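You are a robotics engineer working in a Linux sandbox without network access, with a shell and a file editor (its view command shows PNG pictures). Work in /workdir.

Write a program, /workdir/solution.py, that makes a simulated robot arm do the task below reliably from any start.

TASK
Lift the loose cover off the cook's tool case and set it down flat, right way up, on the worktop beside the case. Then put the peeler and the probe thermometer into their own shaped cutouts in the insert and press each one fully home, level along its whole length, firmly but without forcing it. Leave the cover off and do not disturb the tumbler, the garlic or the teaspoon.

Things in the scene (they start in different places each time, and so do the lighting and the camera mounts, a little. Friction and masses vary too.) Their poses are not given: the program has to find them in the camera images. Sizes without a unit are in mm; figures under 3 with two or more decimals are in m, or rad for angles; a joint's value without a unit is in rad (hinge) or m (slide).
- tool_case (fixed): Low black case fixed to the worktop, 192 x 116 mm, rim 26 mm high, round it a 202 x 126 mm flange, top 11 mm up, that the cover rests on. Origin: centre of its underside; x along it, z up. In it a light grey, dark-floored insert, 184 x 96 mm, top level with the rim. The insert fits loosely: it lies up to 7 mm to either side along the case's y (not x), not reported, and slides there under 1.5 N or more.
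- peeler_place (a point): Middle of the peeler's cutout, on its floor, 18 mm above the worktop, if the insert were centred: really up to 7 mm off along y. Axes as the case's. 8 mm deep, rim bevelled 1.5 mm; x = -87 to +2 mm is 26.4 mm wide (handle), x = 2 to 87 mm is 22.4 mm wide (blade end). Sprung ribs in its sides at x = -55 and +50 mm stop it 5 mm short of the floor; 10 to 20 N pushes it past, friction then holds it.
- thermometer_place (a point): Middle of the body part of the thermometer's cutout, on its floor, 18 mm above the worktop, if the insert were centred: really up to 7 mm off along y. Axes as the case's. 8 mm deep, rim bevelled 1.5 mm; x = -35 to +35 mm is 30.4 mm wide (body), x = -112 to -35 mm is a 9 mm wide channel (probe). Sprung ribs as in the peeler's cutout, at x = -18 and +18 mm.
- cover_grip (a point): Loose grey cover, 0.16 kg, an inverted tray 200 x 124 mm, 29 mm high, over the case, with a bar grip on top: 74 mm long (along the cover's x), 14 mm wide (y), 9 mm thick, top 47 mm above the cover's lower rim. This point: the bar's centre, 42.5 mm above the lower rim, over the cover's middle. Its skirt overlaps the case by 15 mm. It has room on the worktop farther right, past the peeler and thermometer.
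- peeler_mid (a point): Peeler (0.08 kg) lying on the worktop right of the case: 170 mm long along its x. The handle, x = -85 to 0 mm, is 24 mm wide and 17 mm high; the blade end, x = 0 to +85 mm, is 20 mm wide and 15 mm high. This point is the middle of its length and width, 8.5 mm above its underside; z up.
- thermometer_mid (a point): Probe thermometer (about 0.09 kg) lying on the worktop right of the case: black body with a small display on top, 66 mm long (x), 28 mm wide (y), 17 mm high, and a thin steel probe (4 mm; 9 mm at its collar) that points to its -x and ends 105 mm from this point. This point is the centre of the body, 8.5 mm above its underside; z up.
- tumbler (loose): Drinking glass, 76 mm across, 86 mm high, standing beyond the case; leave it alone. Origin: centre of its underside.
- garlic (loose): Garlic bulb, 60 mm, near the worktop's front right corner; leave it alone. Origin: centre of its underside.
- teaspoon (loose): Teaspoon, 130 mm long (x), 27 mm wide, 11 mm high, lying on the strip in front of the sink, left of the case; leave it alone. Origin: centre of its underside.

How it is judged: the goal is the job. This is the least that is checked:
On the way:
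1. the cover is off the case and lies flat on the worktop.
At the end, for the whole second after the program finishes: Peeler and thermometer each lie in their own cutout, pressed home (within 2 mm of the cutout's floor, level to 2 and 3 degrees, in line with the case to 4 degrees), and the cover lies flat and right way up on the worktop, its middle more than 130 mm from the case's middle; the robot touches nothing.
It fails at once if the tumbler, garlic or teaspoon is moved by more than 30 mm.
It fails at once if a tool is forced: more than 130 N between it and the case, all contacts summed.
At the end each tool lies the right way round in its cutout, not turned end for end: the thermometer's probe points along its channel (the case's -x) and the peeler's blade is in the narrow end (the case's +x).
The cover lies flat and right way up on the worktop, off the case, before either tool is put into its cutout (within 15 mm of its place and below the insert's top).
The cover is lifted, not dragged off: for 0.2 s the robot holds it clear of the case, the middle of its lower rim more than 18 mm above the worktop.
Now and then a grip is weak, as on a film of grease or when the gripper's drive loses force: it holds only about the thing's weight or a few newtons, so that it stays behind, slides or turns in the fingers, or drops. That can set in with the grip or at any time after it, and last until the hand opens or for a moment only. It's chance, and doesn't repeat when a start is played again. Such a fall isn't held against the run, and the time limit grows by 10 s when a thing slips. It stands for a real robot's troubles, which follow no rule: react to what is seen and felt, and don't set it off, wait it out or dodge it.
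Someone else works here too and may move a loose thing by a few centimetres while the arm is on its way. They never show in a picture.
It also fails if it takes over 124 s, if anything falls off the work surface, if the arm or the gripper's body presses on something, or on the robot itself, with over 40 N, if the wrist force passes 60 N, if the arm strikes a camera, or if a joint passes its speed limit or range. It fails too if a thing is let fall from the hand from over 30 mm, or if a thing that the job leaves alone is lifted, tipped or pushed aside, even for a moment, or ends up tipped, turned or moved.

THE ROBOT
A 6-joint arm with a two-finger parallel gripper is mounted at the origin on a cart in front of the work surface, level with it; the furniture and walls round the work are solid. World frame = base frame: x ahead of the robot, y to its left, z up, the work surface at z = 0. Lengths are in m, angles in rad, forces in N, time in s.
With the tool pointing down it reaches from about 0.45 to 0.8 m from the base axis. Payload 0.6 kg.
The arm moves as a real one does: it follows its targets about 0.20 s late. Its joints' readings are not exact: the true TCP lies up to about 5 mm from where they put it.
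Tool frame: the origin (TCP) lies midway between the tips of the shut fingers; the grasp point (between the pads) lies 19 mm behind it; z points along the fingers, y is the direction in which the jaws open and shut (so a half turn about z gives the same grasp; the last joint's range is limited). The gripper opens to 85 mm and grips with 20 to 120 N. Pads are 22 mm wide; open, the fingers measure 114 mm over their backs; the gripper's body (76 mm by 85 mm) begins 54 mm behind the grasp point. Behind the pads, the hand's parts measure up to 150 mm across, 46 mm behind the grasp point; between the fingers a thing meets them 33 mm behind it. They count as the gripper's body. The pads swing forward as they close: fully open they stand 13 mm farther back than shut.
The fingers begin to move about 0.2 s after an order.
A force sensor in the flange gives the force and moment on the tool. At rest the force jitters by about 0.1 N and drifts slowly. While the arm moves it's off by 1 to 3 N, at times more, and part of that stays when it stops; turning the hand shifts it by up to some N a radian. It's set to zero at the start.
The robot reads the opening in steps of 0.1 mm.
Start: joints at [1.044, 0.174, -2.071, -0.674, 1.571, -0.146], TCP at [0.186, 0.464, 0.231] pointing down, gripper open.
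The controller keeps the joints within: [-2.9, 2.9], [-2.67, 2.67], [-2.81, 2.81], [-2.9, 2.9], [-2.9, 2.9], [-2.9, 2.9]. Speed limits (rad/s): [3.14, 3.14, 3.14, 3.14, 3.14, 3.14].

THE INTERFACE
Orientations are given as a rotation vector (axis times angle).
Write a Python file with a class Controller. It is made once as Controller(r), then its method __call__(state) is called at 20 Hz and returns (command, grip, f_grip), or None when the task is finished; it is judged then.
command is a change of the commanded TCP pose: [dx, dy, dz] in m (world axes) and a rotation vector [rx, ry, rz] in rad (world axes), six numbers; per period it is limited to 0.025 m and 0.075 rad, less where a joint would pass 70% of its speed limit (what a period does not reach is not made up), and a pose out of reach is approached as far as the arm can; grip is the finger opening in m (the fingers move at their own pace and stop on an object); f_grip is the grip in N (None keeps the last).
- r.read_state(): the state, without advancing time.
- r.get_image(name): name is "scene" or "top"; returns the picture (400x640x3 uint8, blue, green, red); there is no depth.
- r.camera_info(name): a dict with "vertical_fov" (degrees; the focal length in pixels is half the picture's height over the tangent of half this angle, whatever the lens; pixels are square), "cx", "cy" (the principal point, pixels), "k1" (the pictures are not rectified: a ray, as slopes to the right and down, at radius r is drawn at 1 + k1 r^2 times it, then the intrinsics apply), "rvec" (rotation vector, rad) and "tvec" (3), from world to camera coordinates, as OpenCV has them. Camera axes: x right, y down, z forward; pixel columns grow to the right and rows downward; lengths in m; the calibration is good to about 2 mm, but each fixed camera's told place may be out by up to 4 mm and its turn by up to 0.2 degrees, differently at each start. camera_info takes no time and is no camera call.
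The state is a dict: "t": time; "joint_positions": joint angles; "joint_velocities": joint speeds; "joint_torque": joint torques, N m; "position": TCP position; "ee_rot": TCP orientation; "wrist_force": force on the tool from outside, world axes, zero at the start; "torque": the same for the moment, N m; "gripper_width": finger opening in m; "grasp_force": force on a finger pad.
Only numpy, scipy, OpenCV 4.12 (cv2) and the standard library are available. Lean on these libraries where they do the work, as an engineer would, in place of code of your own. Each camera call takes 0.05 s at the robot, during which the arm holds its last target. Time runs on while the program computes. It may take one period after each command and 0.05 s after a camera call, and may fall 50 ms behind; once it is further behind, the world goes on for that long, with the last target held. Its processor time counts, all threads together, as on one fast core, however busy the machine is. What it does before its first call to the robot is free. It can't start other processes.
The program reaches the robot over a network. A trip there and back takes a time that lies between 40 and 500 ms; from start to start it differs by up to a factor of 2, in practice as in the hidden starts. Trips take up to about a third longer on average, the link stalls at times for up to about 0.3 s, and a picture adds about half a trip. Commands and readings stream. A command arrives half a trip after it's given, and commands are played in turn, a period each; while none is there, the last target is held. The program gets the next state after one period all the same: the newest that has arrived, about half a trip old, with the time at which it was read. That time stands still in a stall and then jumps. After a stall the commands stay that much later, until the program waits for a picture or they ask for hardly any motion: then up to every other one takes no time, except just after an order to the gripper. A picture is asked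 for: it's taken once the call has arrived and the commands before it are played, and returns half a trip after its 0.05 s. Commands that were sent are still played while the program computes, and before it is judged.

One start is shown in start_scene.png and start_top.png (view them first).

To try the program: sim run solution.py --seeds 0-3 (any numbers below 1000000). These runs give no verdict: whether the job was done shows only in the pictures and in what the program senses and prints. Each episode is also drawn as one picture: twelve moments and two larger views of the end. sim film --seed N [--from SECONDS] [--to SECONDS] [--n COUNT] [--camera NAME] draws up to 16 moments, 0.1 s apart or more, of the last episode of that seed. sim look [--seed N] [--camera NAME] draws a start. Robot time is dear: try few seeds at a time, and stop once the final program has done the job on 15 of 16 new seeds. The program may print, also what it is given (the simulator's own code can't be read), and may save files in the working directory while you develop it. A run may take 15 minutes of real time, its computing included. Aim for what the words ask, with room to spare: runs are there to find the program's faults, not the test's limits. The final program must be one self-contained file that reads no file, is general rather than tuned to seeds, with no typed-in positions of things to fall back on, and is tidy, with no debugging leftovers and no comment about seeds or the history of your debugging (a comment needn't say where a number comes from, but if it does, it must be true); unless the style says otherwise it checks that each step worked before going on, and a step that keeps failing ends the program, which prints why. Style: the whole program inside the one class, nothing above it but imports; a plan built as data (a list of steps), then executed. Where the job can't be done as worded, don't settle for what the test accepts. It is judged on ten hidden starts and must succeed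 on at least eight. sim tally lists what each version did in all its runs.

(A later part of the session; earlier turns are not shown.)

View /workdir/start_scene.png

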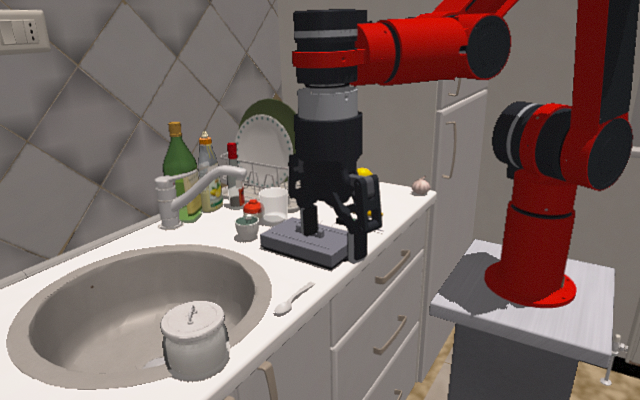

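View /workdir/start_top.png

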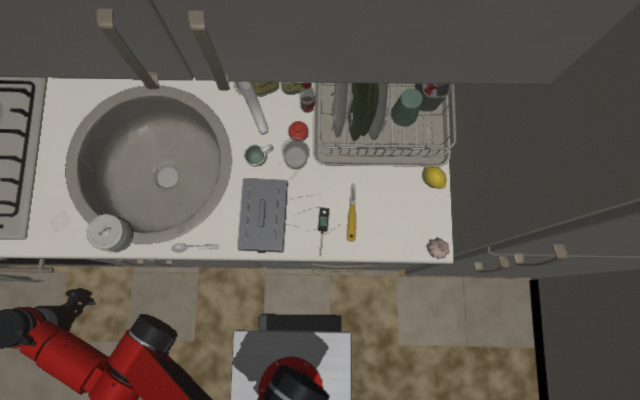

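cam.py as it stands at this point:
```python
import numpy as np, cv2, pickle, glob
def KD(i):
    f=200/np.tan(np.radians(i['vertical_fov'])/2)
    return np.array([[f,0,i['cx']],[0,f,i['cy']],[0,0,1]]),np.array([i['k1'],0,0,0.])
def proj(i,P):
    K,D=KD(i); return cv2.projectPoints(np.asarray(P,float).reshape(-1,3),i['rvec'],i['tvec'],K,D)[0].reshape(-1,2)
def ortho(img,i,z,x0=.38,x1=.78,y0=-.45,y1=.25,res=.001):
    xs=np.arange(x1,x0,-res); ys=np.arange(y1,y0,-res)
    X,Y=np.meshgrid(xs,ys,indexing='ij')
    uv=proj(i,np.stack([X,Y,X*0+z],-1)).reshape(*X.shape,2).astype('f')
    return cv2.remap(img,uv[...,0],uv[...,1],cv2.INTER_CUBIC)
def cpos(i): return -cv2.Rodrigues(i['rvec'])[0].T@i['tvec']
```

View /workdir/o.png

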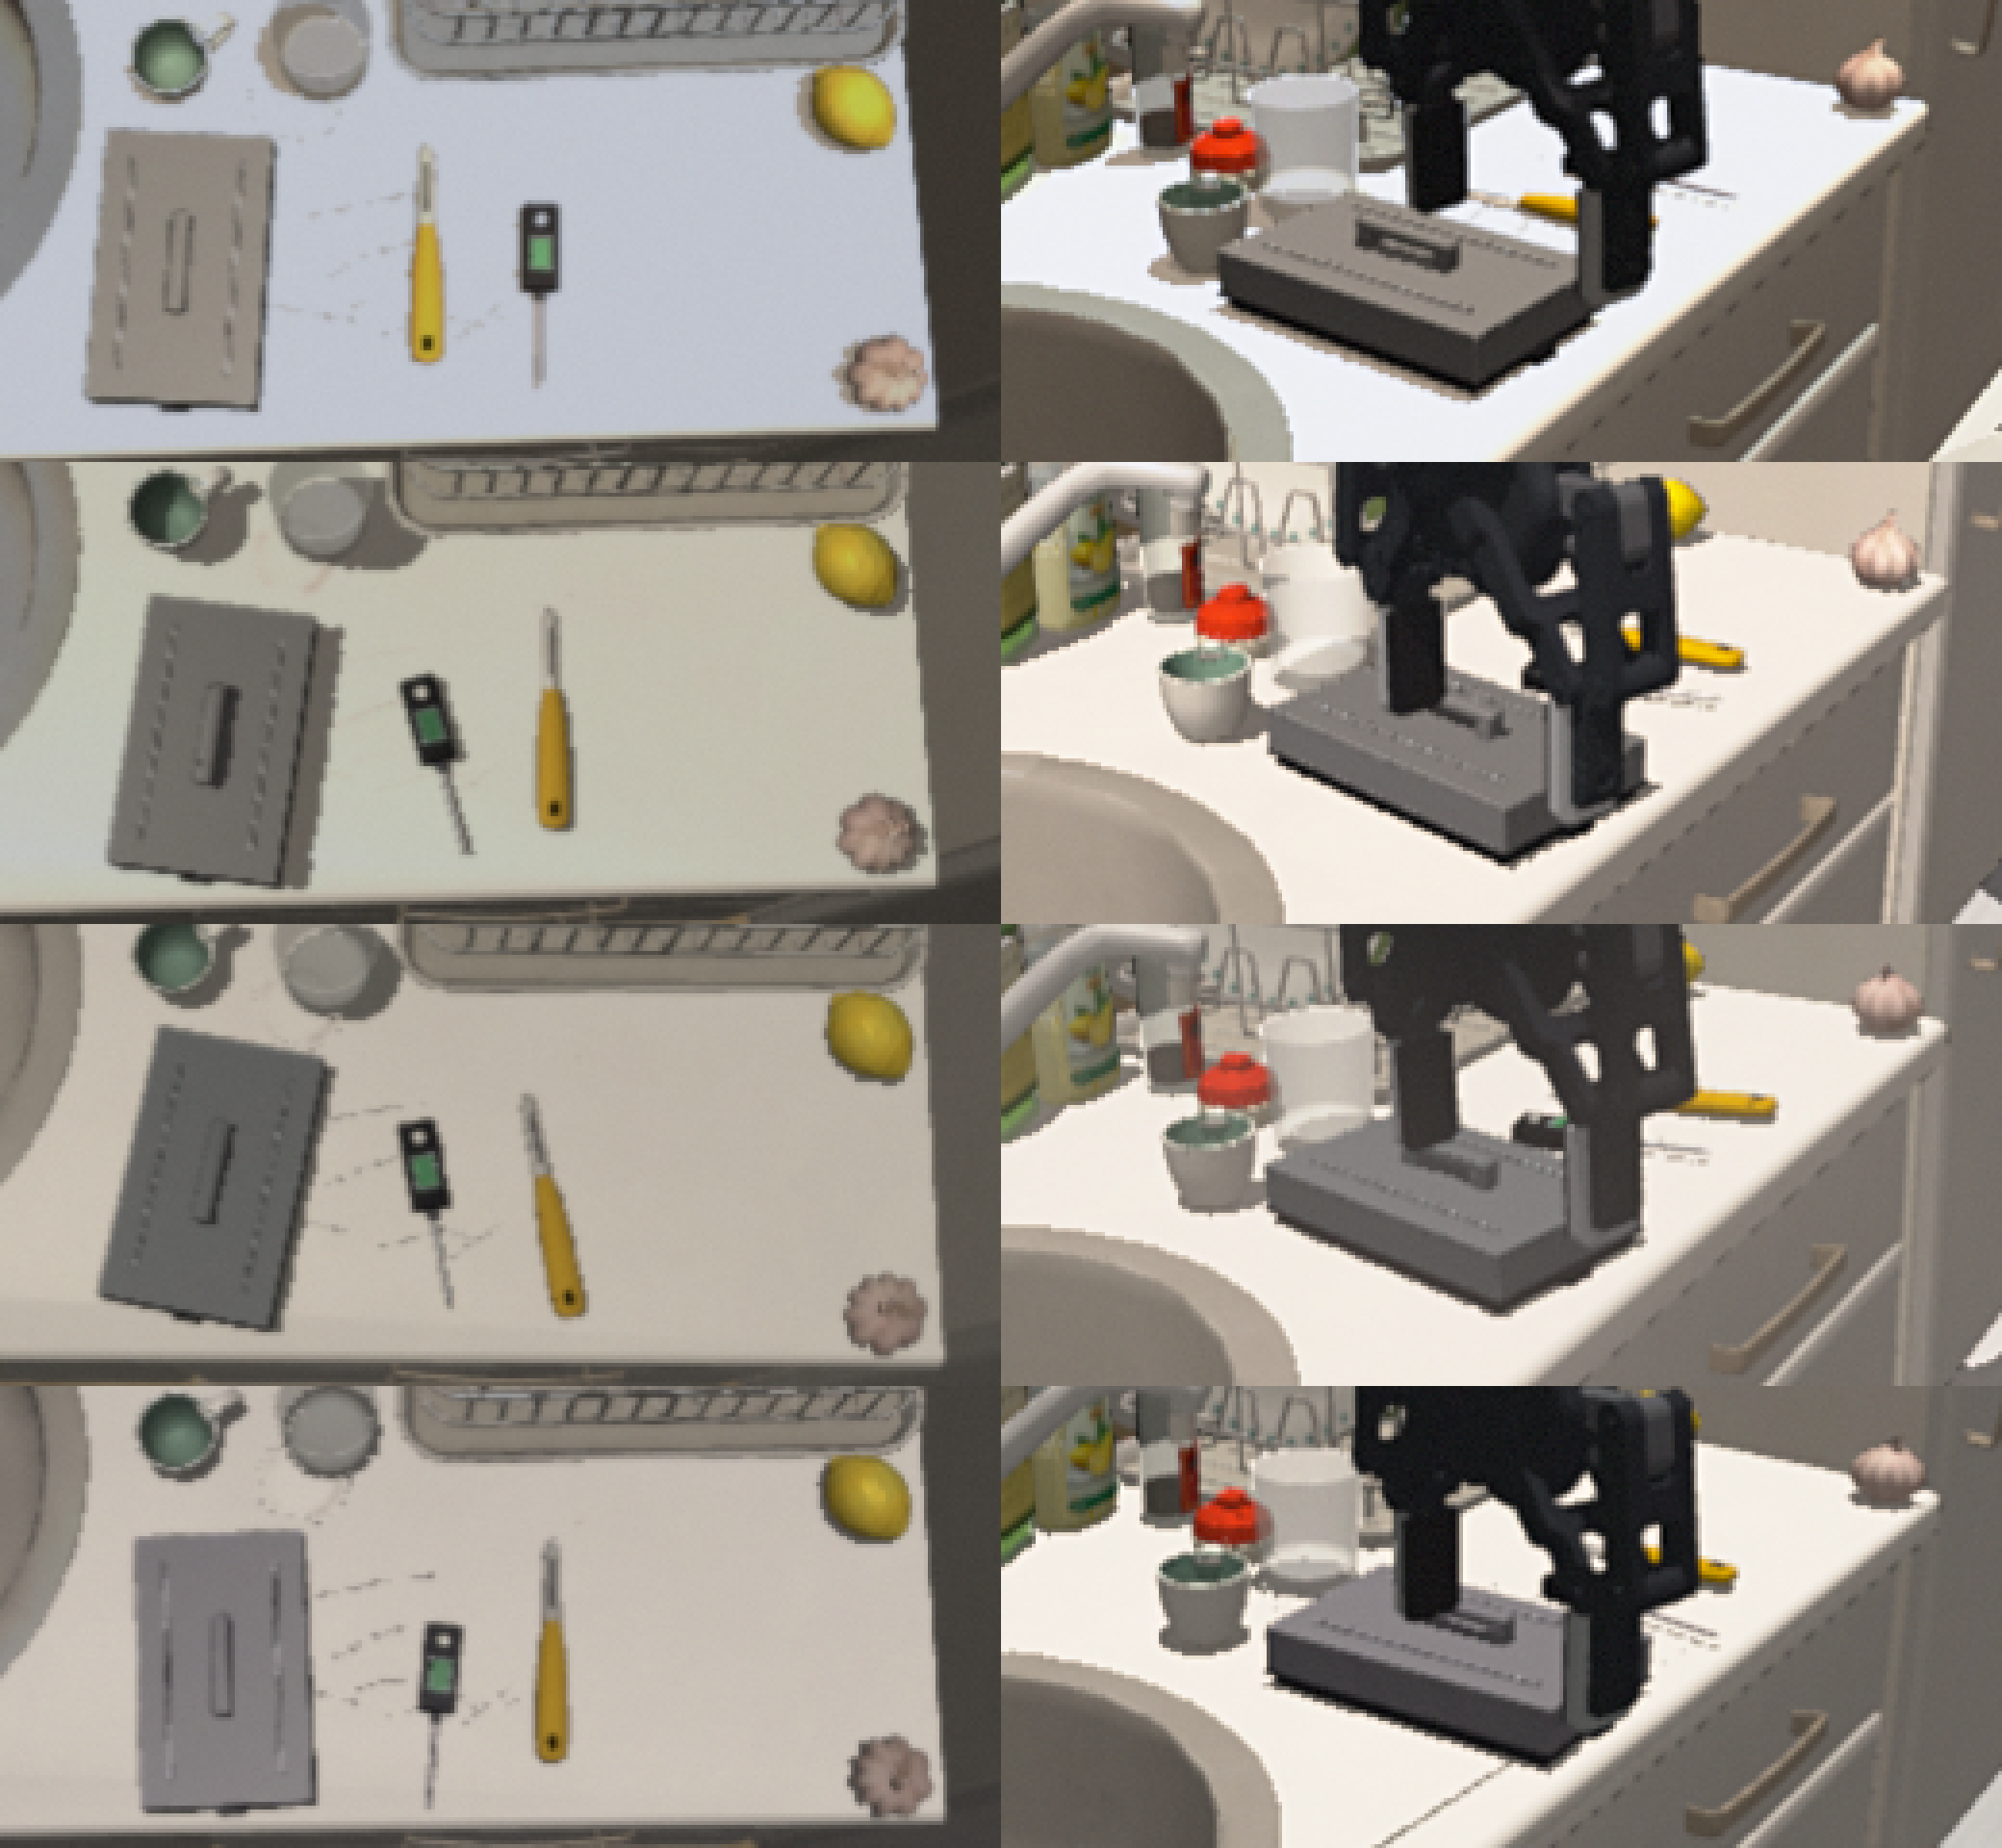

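```bash
cd /workdir; cat > det0.py <<'E'
from cam import *
from scipy import ndimage, optimize
import time
def rect_edges(L,W,step=.004,cx=0,cy=0):
    xs=np.arange(-L/2+.004,L/2-.003,step); ys=np.arange(-W/2+.004,W/2-.003,step)
    P=[];N=[]
    for s in(-1,1):
        P+=[(cx+x,cy+s*W/2) for x in xs];N+=[(0,s)]*len(xs)
        P+=[(cx+s*L/2,cy+y) for y in ys];N+=[(s,0)]*len(ys)
    return np.array(P),np.array(N,float)
def find_cover(img,info,z=.040):
    res=.002;xs=np.arange(.30,.70,res);ys=np.arange(-.48,.30,res)
    X,Y=np.meshgrid(xs,ys,indexing='ij')
    uv=proj(info,np.stack([X,Y,X*0+z],-1)).reshape(*X.shape,2).astype('f')
    o=np.log(cv2.remap(img,uv[...,0],uv[...,1],cv2.INTER_CUBIC).astype('f')+15)
    o=cv2.GaussianBlur(o,(0,0),.7)
    gx=cv2.Sobel(o,-1,0,1)/8;gy=cv2.Sobel(o,-1,1,0)/8
    best=(-1,)
    for a in np.radians(np.arange(-30,31,2)):
        c,s=np.cos(a),np.sin(a); R=np.array([[c,-s],[s,c]])
        u=np.linalg.norm(c*gx+s*gy,axis=2);v=np.linalg.norm(-s*gx+c*gy,axis=2)
        P,N=rect_edges(.2,.124)
        sc=0
        for ax,(g,h) in enumerate([(u,v),(v,u)]):
            m=np.maximum(g-h,0);m=m/(m+.05)
            k=np.zeros((125,125),'f');q=np.round(P[N[:,ax]!=0]@R.T/res).astype(int)+62;k[q[:,0],q[:,1]]=1/len(P)
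            sc=sc+cv2.filter2D(m,-1,k,borderType=cv2.BORDER_CONSTANT)
        i,j=np.unravel_index(sc.argmax(),sc.shape)
        if sc[i,j]>best[0]:best=(sc[i,j],xs[i],ys[j],a)
    return best
def find_tools(img,info):
    res=.001;xs=np.arange(.34,.62,res);ys=np.arange(-.3,.05,res)
    X,Y=np.meshgrid(xs,ys,indexing='ij')
    uv=proj(info,np.stack([X,Y,X*0+.013],-1)).reshape(*X.shape,2).astype('f')
    o=cv2.remap(img,uv[...,0],uv[...,1],cv2.INTER_CUBIC);h=cv2.cvtColor(o,cv2.COLOR_BGR2HSV)
    out=[]
    for m,off in(((h[...,1]>130)&(h[...,0]>12)&(h[...,0]<35),.034),((h[...,2]<65)|((h[...,1]>60)&(h[...,0]>50)&(h[...,0]<85)),0)):
        n,l,st,_=cv2.connectedComponentsWithStats(m.astype('u1'));k=1+st[1:,4].argmax()
        (cx,cy),(w,hh),a=cv2.minAreaRect(np.stack([X[l==k],Y[l==k]],1).astype('f')*1000)
        a=np.radians((a+45)%90-45);out.append((cx/1000+off*np.cos(a),cy/1000+off*np.sin(a),a,max(w,hh),min(w,hh)))
    return out
if __name__=='__main__':
  for f in sorted(glob.glob('d/p*.pkl')):
    d=pickle.load(open(f,'rb'));t=time.time();print(np.round(find_cover(d['top'],d['top_i']),3),np.round(find_tools(d['top'],d['top_i']),3).tolist(),time.time()-t)
E
python3 det0.py
cat > ex1.py <<'E'
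import sys; sys.path.insert(0,'/workdir')
import numpy as np, cv2, pickle
from scipy.spatial.transform import Rotation as Rot
E
sed -n '2,$p' cam.py >> ex1.py; sed -n '2,/^if __name/p' det0.py | grep -v __name__ >> ex1.py
cat >> ex1.py <<'E'
class Controller:
    def __init__(s,r):
        s.r=r;s.g=s.run();s.log=[];s.pics={};s.grip=.085;s.f=20
    def __call__(s,st):
        s.s=st
        try: d=next(s.g)
        except StopIteration:
            pickle.dump((s.log,s.pics,{c:s.r.camera_info(c) for c in('top','scene')}),open('d/ex1.pkl','wb'));return None
        s.log.append((st,s.p.copy(),s.R.as_rotvec(),s.grip,s.tag));return d,s.grip,s.f
    def wait(s,t):
        for _ in range(int(t*20)):yield np.zeros(6)
    def move(s,p,yaw,v=.25,T=None):
        p=np.array(p,float)+s.b;R=s.bR*Rot.from_euler('xz',[np.pi,yaw]);dp=p-s.p;dr=(R*s.R.inv()).as_rotvec()
        n=int(20*(T or max(np.linalg.norm(dp)/v*1.5,np.linalg.norm(dr)/.8*1.5,.3)))
        u=np.linspace(0,1,n+1);u=np.diff(3*u*u-2*u**3)
        for k in u:
            s.p=s.p+dp*k;s.R=Rot.from_rotvec(dr*k)*s.R;yield np.r_[dp*k,dr*k]
    def go(s,p,yaw,v=.25):
        yield from s.move(p,yaw,v);yield from s.wait(1)
        s.b=s.p-s.s['position'];s.bR=s.R*Rot.from_rotvec(s.s['ee_rot']).inv()
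        print(s.tag,round(s.s['t'],2),'bias',np.round(s.b*1000,1),np.round(s.bR.as_rotvec(),4),'q',np.round(s.s['joint_positions'],2),'F',np.round(s.s['wrist_force'],2))
        yield from s.move(p,yaw,v);yield from s.wait(.8)
    def snap(s,n):
        s.pics[n]=(s.r.get_image('top'),s.r.get_image('scene'),s.s)
    def run(s):
        s.tag='start';s.p=s.s['position'].copy();s.R=Rot.from_rotvec(s.s['ee_rot']);s.b=np.zeros(3);s.bR=Rot.identity()
        s.snap('start');im=s.pics['start'][0];I=s.r.camera_info('top')
        _,x,y,a=find_cover(im,I);pe,th=find_tools(im,I)
        yield from s.move([.42,.28,.2],.4)
        yield from s.go([x,y,.1],a);s.snap('overcover')
        s.grip=.05;yield from s.go([x,y,.047],a)
        s.tag='close'
        for w in np.arange(.04,.008,-.002):
            s.grip=w;yield from s.wait(.25);print(round(w,3),s.s['gripper_width'],np.round(s.s['wrist_force'],1),s.s['grasp_force'])
        s.grip=0;s.f=40;yield from s.wait(1);print(s.s['gripper_width'],np.round(s.s['wrist_force'],1),s.s['grasp_force'])
        s.tag='lift';yield from s.go([x,y,.085],a,.05);s.snap('lifted')
        yield from s.go([.48,-.3,.085],0);s.snap('carried')
        s.tag='down';yield from s.go([.48,-.3,.045],0)
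        z=.045;F0=s.s['wrist_force'][2]
        while s.s['wrist_force'][2]-F0<8 and z>.02:
            z-=.001;yield from s.move([.48,-.3,z],0,T=.1);yield from s.wait(.6);print(z,s.s['position'][2],s.s['wrist_force'])
        s.grip=.055;yield from s.wait(1);yield from s.move([.48,-.3,.12],0)
        yield from s.go([.35,-.35,.2],0);s.snap('open')
        s.tag='peeler';gx,gy,ga=pe[:3];gx-=.012
        yield from s.go([gx,gy,.08],ga);s.snap('overpeeler')
        yield from s.go([gx,gy,.012],ga);s.grip=0;yield from s.wait(1.5);s.snap('gotpeeler');print(s.s)
        yield from s.move([gx,gy,.05],ga)
        yield from s.go([x-.012,y,.045],a);s.snap('hover')
        yield from s.go([x-.012,y,.065],a+1.57);s.snap('hover90')
        yield from s.go([gx,gy,.06],ga)
        yield from s.go([gx,gy,.012],ga);s.grip=.055;yield from s.wait(1);yield from s.move([gx,gy,.08],ga)
        s.tag='therm';gx,gy,ga=th[:3]
        yield from s.go([gx,gy,.08],ga);s.snap('overtherm')
        yield from s.go([gx,gy,.012],ga);s.grip=0;yield from s.wait(1.5);s.snap('gottherm');print(s.s)
        yield from s.move([gx,gy,.05],ga)
        yield from s.go([x+.04,y,.045],a);s.snap('hoverth')
        yield from s.go([.40,y,.08],a);s.snap('near')
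E
sim run ex1.py --seeds 0
```

```text
[ 0.702  0.472  0.108 -0.105] [[0.485, -0.071, -0.026, 101.223, 21.249], [0.48, -0.156, -0.059, 65.769, 23.724]] 0.3254847526550293
[ 0.764  0.462  0.088 -0.175] [[0.48, -0.164, 0.0, 102.0, 22.0], [0.475, -0.075, 0.231, 69.914, 26.454]] 0.31134700775146484
[ 0.763  0.472  0.086 -0.209] [[0.461, -0.16, 0.18, 102.591, 21.645], [0.482, -0.07, 0.18, 70.839, 25.76]] 0.3132336139678955
[0.76  0.458 0.076 0.035] [[0.474, -0.162, 0.0, 102.0, 21.0], [0.478, -0.082, -0.142, 23.193, 22.486]] 0.3124537467956543
[0.775 0.466 0.122 0.175] [[0.455, -0.064, -0.071, 103.522, 22.443], [0.472, -0.162, -0.188, 69.465, 26.336]] 0.3096630573272705
[ 0.786  0.448  0.092 -0.175] [[0.459, -0.171, 0.107, 102.804, 22.336], [0.464, -0.08, 0.086, 71.509, 25.763]] 0.31215405464172363
[ 0.754  0.476  0.08  -0.14 ] [[0.48, -0.158, 0.0, 101.0, 20.0], [0.458, -0.061, -0.322, 21.82, 12.017]] 0.31452250480651855
[0.678 0.464 0.12  0.105] [[0.47, -0.081, -0.159, 102.733, 21.408], [0.479, -0.161, -0.048, 23.973, 23.354]] 0.3124988079071045
[ 0.752  0.468  0.114 -0.105] [[0.472, -0.078, -0.115, 102.398, 21.397], [0.466, -0.164, 0.255, 70.089, 26.378]] 0.3146216869354248
[ 0.666  0.47   0.088 -0.035] [[0.462, -0.085, -0.227, 101.637, 20.312], [0.459, -0.153, -0.322, 21.187, 12.649]] 0.31403517723083496
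[0.713 0.484 0.084 0.105] [[0.486, -0.154, -0.245, 103.563, 21.101], [0.446, -0.071, -0.095, 22.896, 17.35]] 0.3106689453125
[ 0.752  0.47   0.094 -0.175] [[0.468, -0.065, -0.026, 101.254, 21.177], [0.472, -0.154, 0.235, 64.338, 24.484]] 0.31169724464416504
seed 0: ran (85.89 s, 0.37 s of it while the program computed)
  peaks (forces smoothed over 0.04 s; joint_speed as a share of its limit): {'wrist_N': 14.37, 'joint_speed': 0.33}
  printed:
    start 5.24 bias [-2.6 -4.5 -5.2] [ 0.0049  0.0138 -0.0004] q [ 0.04  0.5  -2.3  -1.24  1.57  0.25] F [ 6.98 -8.56  0.4 ]
    start 8.6 bias [-2.8 -4.3 -5.4] [0.005  0.0142 0.0001] q [ 0.03  0.7  -2.32 -1.45  1.57  0.24] F [ 7.15 -8.94  0.66]
    0.04 0.049984 [ 7.2 -9.1  0.7] 0.0
    0.038 0.049984 [ 7.2 -9.1  0.5] 0.0
    0.036 0.040044 [ 7.2 -9.1  0.7] 0.0
    0.034 0.038056 [ 7.4 -8.9  0.6] 0.0
    0.032 0.036068 [ 7.2 -8.9  0.6] 0.0
    0.03 0.033938 [ 7.2 -8.9  0.4] 0.0
    0.028 0.03195 [ 7.4 -9.   0.6] 0.0
    0.026 0.029962000000000003 [ 7.1 -8.9  0.7] 0.0
    0.024 0.027974000000000002 [ 7.3 -9.   0.2] 0.0
    0.022 0.025986000000000002 [ 7.3 -8.9  0.5] 0.0
    0.02 0.023998000000000002 [ 7.1 -8.6  0.5] 0.0
    0.018 0.022010000000000002 [ 7.5 -9.1  0.7] 0.2208634978160262
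    0.016 0.020022 [ 6.7 -9.6  1.4] 0.633940938860178
    0.014 0.018034 [  6.  -12.2   2.7] 1.897629126906395
    0.012 0.016046 [  3.1 -14.9   5.2] 3.5147342830896378
    0.01 0.014058000000000001 [  2.  -16.7   7.4] 4.670660644769669
    0.012780000000000001 [  0.7 -17.6   9.6] 42.71387815475464
    lift 16.81 bias [-2.5 -4.5 -5. ] [ 0.005   0.0133 -0.0003] q [ 0.03  0.56 -2.31 -1.3   1.57  0.24] F [ 6.95 -8.45 -2.45]
    lift 22.2 bias [-2.6 -4.5 -5. ] [ 0.002   0.0142 -0.0001] q [-0.69  0.67 -2.   -1.09  1.57 -0.69] F [ 7.12 -6.31 -1.7 ]
    down 25.73 bias [-2.6 -4.3 -5.3] [0.0023 0.0145 0.    ] q [-0.69  0.78 -2.   -1.21  1.57 -0.69] F [ 7.03 -6.94 -0.77]
    0.044 0.04399177572416643 [ 7.04563543 -6.83512406 -1.16293107]
    0.043 0.04282279745321958 [ 6.96711821 -6.94388644 -1.34981636]
    0.041999999999999996 0.042257915153228916 [ 7.31732854 -6.67253026 -1.08354564]
    0.040999999999999995 0.04087364789007771 [ 7.06935535 -6.75245435 -1.60152124]
    0.039999999999999994 0.03980764508468257 [ 7.25300852 -6.76409174 -1.30076862]
    0.03899999999999999 0.03884839305231532 [ 6.90578951 -7.11031079 -1.2286113 ]
    0.03799999999999999 0.03781680441831815 [ 7.32476269 -6.88380835 -0.97793056]
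    0.03699999999999999 0.03697324804238017 [ 6.96722442 -6.76327261 -0.85096744]
    0.03599999999999999 0.0362893873106476 [ 6.83463037 -5.91316869  1.48226706]
    0.03499999999999999 0.03592792624514564 [ 5.30837439 -5.11823877  6.99094608]
    down 37.28 bias [-2.6 -4.5 -4.8] [ 0.0017  0.014  -0.0003] q [-0.93  0.23 -2.14 -0.8   1.57 -0.93] F [ 7.62 -6.81 -0.15]
    peeler 41.82 bias [-2.6 -4.1 -5.2] [-0.0003  0.0147  0.0003] q [-0.5   0.57 -2.33 -1.33  1.57 -0.68] F [ 6.4  -5.76  0.18]
    peeler 45.29 bias [-2.7 -4.3 -5.4] [-0.0002  0.0149 -0.    ] q [-0.49  0.83 -2.32 -1.58  1.57 -0.68] F [ 6.42 -5.27  0.37]
    {'t': 47.8917, 'joint_positions': array([-0.49446096,  0.83424694, -2.31627341, -1.58079661,  1.57059015,
           -0.67509676]), 'joint_velocities': array([ 1.16779455e-03,  5.71329154e-04, -1.04979201e-03, -4.42696687e-05,
            8.53335743e-04,  1.19910340e-04]), 'joint_torque': array([ -1.28425625, -25.38501538,   5.40538895,  -4.95280958,
            -0.14121662,   0.18381144]), 'position': array([ 0.44874298, -0.15974578,  0.01208903]), 'ee_rot': array([3.12815427e+00, 2.81879648e-01, 1.22633059e-03]), 'wrist_force': array([ 6.81925834, -5.17255845,  2.33986235]), 'torque': array([-0.16782912, -0.21540334, -0.06419011]), 'grasp_force': 40.47527253627777, 'gripper_width': 0.023430000000000003}
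    peeler 51.61 bias [-2.5 -4.2 -5. ] [0.005  0.0134 0.0002] q [ 0.03  0.7  -2.36 -1.49  1.57  0.24] F [ 7.45 -9.11 -0.51]
    peeler 57.57 bias [-2.5 -4.3 -5. ] [-0.0135  0.005   0.0002] q [ 0.02  0.62 -2.36 -1.4   1.59 -1.34] F [-1.79  0.17 -0.63]
    peeler 62.86 bias [-2.5 -4.4 -5.1] [-0.0005  0.0144 -0.0004] q [-0.49  0.66 -2.34 -1.45  1.56 -0.67] F [ 6.28 -4.71 -0.69]
    peeler 65.24 bias [-2.8 -4.1 -5.5] [0.     0.0152 0.0001] q [-0.49  0.83 -2.32 -1.58  1.57 -0.67] F [ 6.57 -5.55 -0.54]
    therm 69.31 bias [-2.4 -4.1 -5. ] [-0.0006  0.0142  0.0005] q [-0.29  0.58 -2.29 -1.3   1.57 -0.47] F [ 6.26 -5.57  0.07]
    therm 72.74 bias [-3.  -4.3 -5.5] [-0.0002  0.0155 -0.0001] q [-0.29  0.83 -2.28 -1.54  1.57 -0.47] F [ 6.95 -5.47  0.6 ]
    {'t': 75.3583, 'joint_positions': array([-0.29359881,  0.83477736, -2.27834308, -1.54258372,  1.57068033,
           -0.47413595]), 'joint_velocities': array([-0.00143699, -0.0004475 , -0.0012473 , -0.00114911,  0.00208326,
           -0.00057828]), 'joint_torque': array([ -1.28949844, -25.93794564,   4.0379591 ,  -5.01305355,
            -0.0265734 ,  -0.07307282]), 'position': array([ 0.48180047, -0.0700678 ,  0.0118836 ]), 'ee_rot': array([3.12872510e+00, 2.81775623e-01, 3.09997994e-04]), 'wrist_force': array([ 6.09116229, -5.30301937,  2.63531627]), 'torque': array([-0.15440365, -0.09643052, -0.07248263]), 'grasp_force': 42.440693378448486, 'gripper_width': 0.026412}
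    therm 78.56 bias [-2.4 -4.1 -5. ] [0.005  0.0132 0.0002] q [ 0.03  0.73 -2.17 -1.33  1.57  0.24] F [ 7.32 -9.17 -0.53]
    therm 82.38 bias [-2.7 -4.3 -5.1] [0.005  0.0137 0.    ] q [ 0.03  0.53 -2.56 -1.53  1.57  0.24] F [ 7.66 -8.72 -0.42]
seed 0 drawn, picture: /workdir/pics/film_19_0.png
1 run
```

```bash
cd /workdir; python3 -c "
from cam import *
log,pics,I=pickle.load(open('d/ex1.pkl','rb'))
T=[]
for n in ['overcover','lifted','carried','open','overpeeler','gotpeeler','hover','hover90','overtherm','hoverth','near','gottherm']:
    u,v=proj(I['top'],[.48,-.11,0])[0].astype(int)
    a=cv2.resize(pics[n][0][v-60:v+50,u-110:u+110],None,fx=2.5,fy=2.5,interpolation=cv2.INTER_CUBIC)
    u,v=proj(I['scene'],[.48,-.05,0])[0].astype(int)
    b=cv2.resize(pics[n][1][v-60:v+50,u-90:u+90],None,fx=2.5,fy=2.5,interpolation=cv2.INTER_CUBIC)
    c=np.hstack([a,b]);cv2.putText(c,n,(5,20),0,.7,(255,0,255),2);T.append(c)
cv2.imwrite('o.png',np.hstack([np.vstack(T[:6]),np.vstack(T[6:])]))
cv2.imwrite('o2.png',np.hstack([ortho(pics['open'][0],I['top'],.026,.35,.6,-.0,.18,.00025),ortho(pics['open'][0],I['top'],.015,.35,.6,-.2,-.02,.00025),ortho(pics['open'][1],I['scene'],.026,.35,.6,-.0,.18,.00025)]))
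"
```

View /workdir/o.png

View /workdir/o2.png

View /workdir/pics/film_19_0.png

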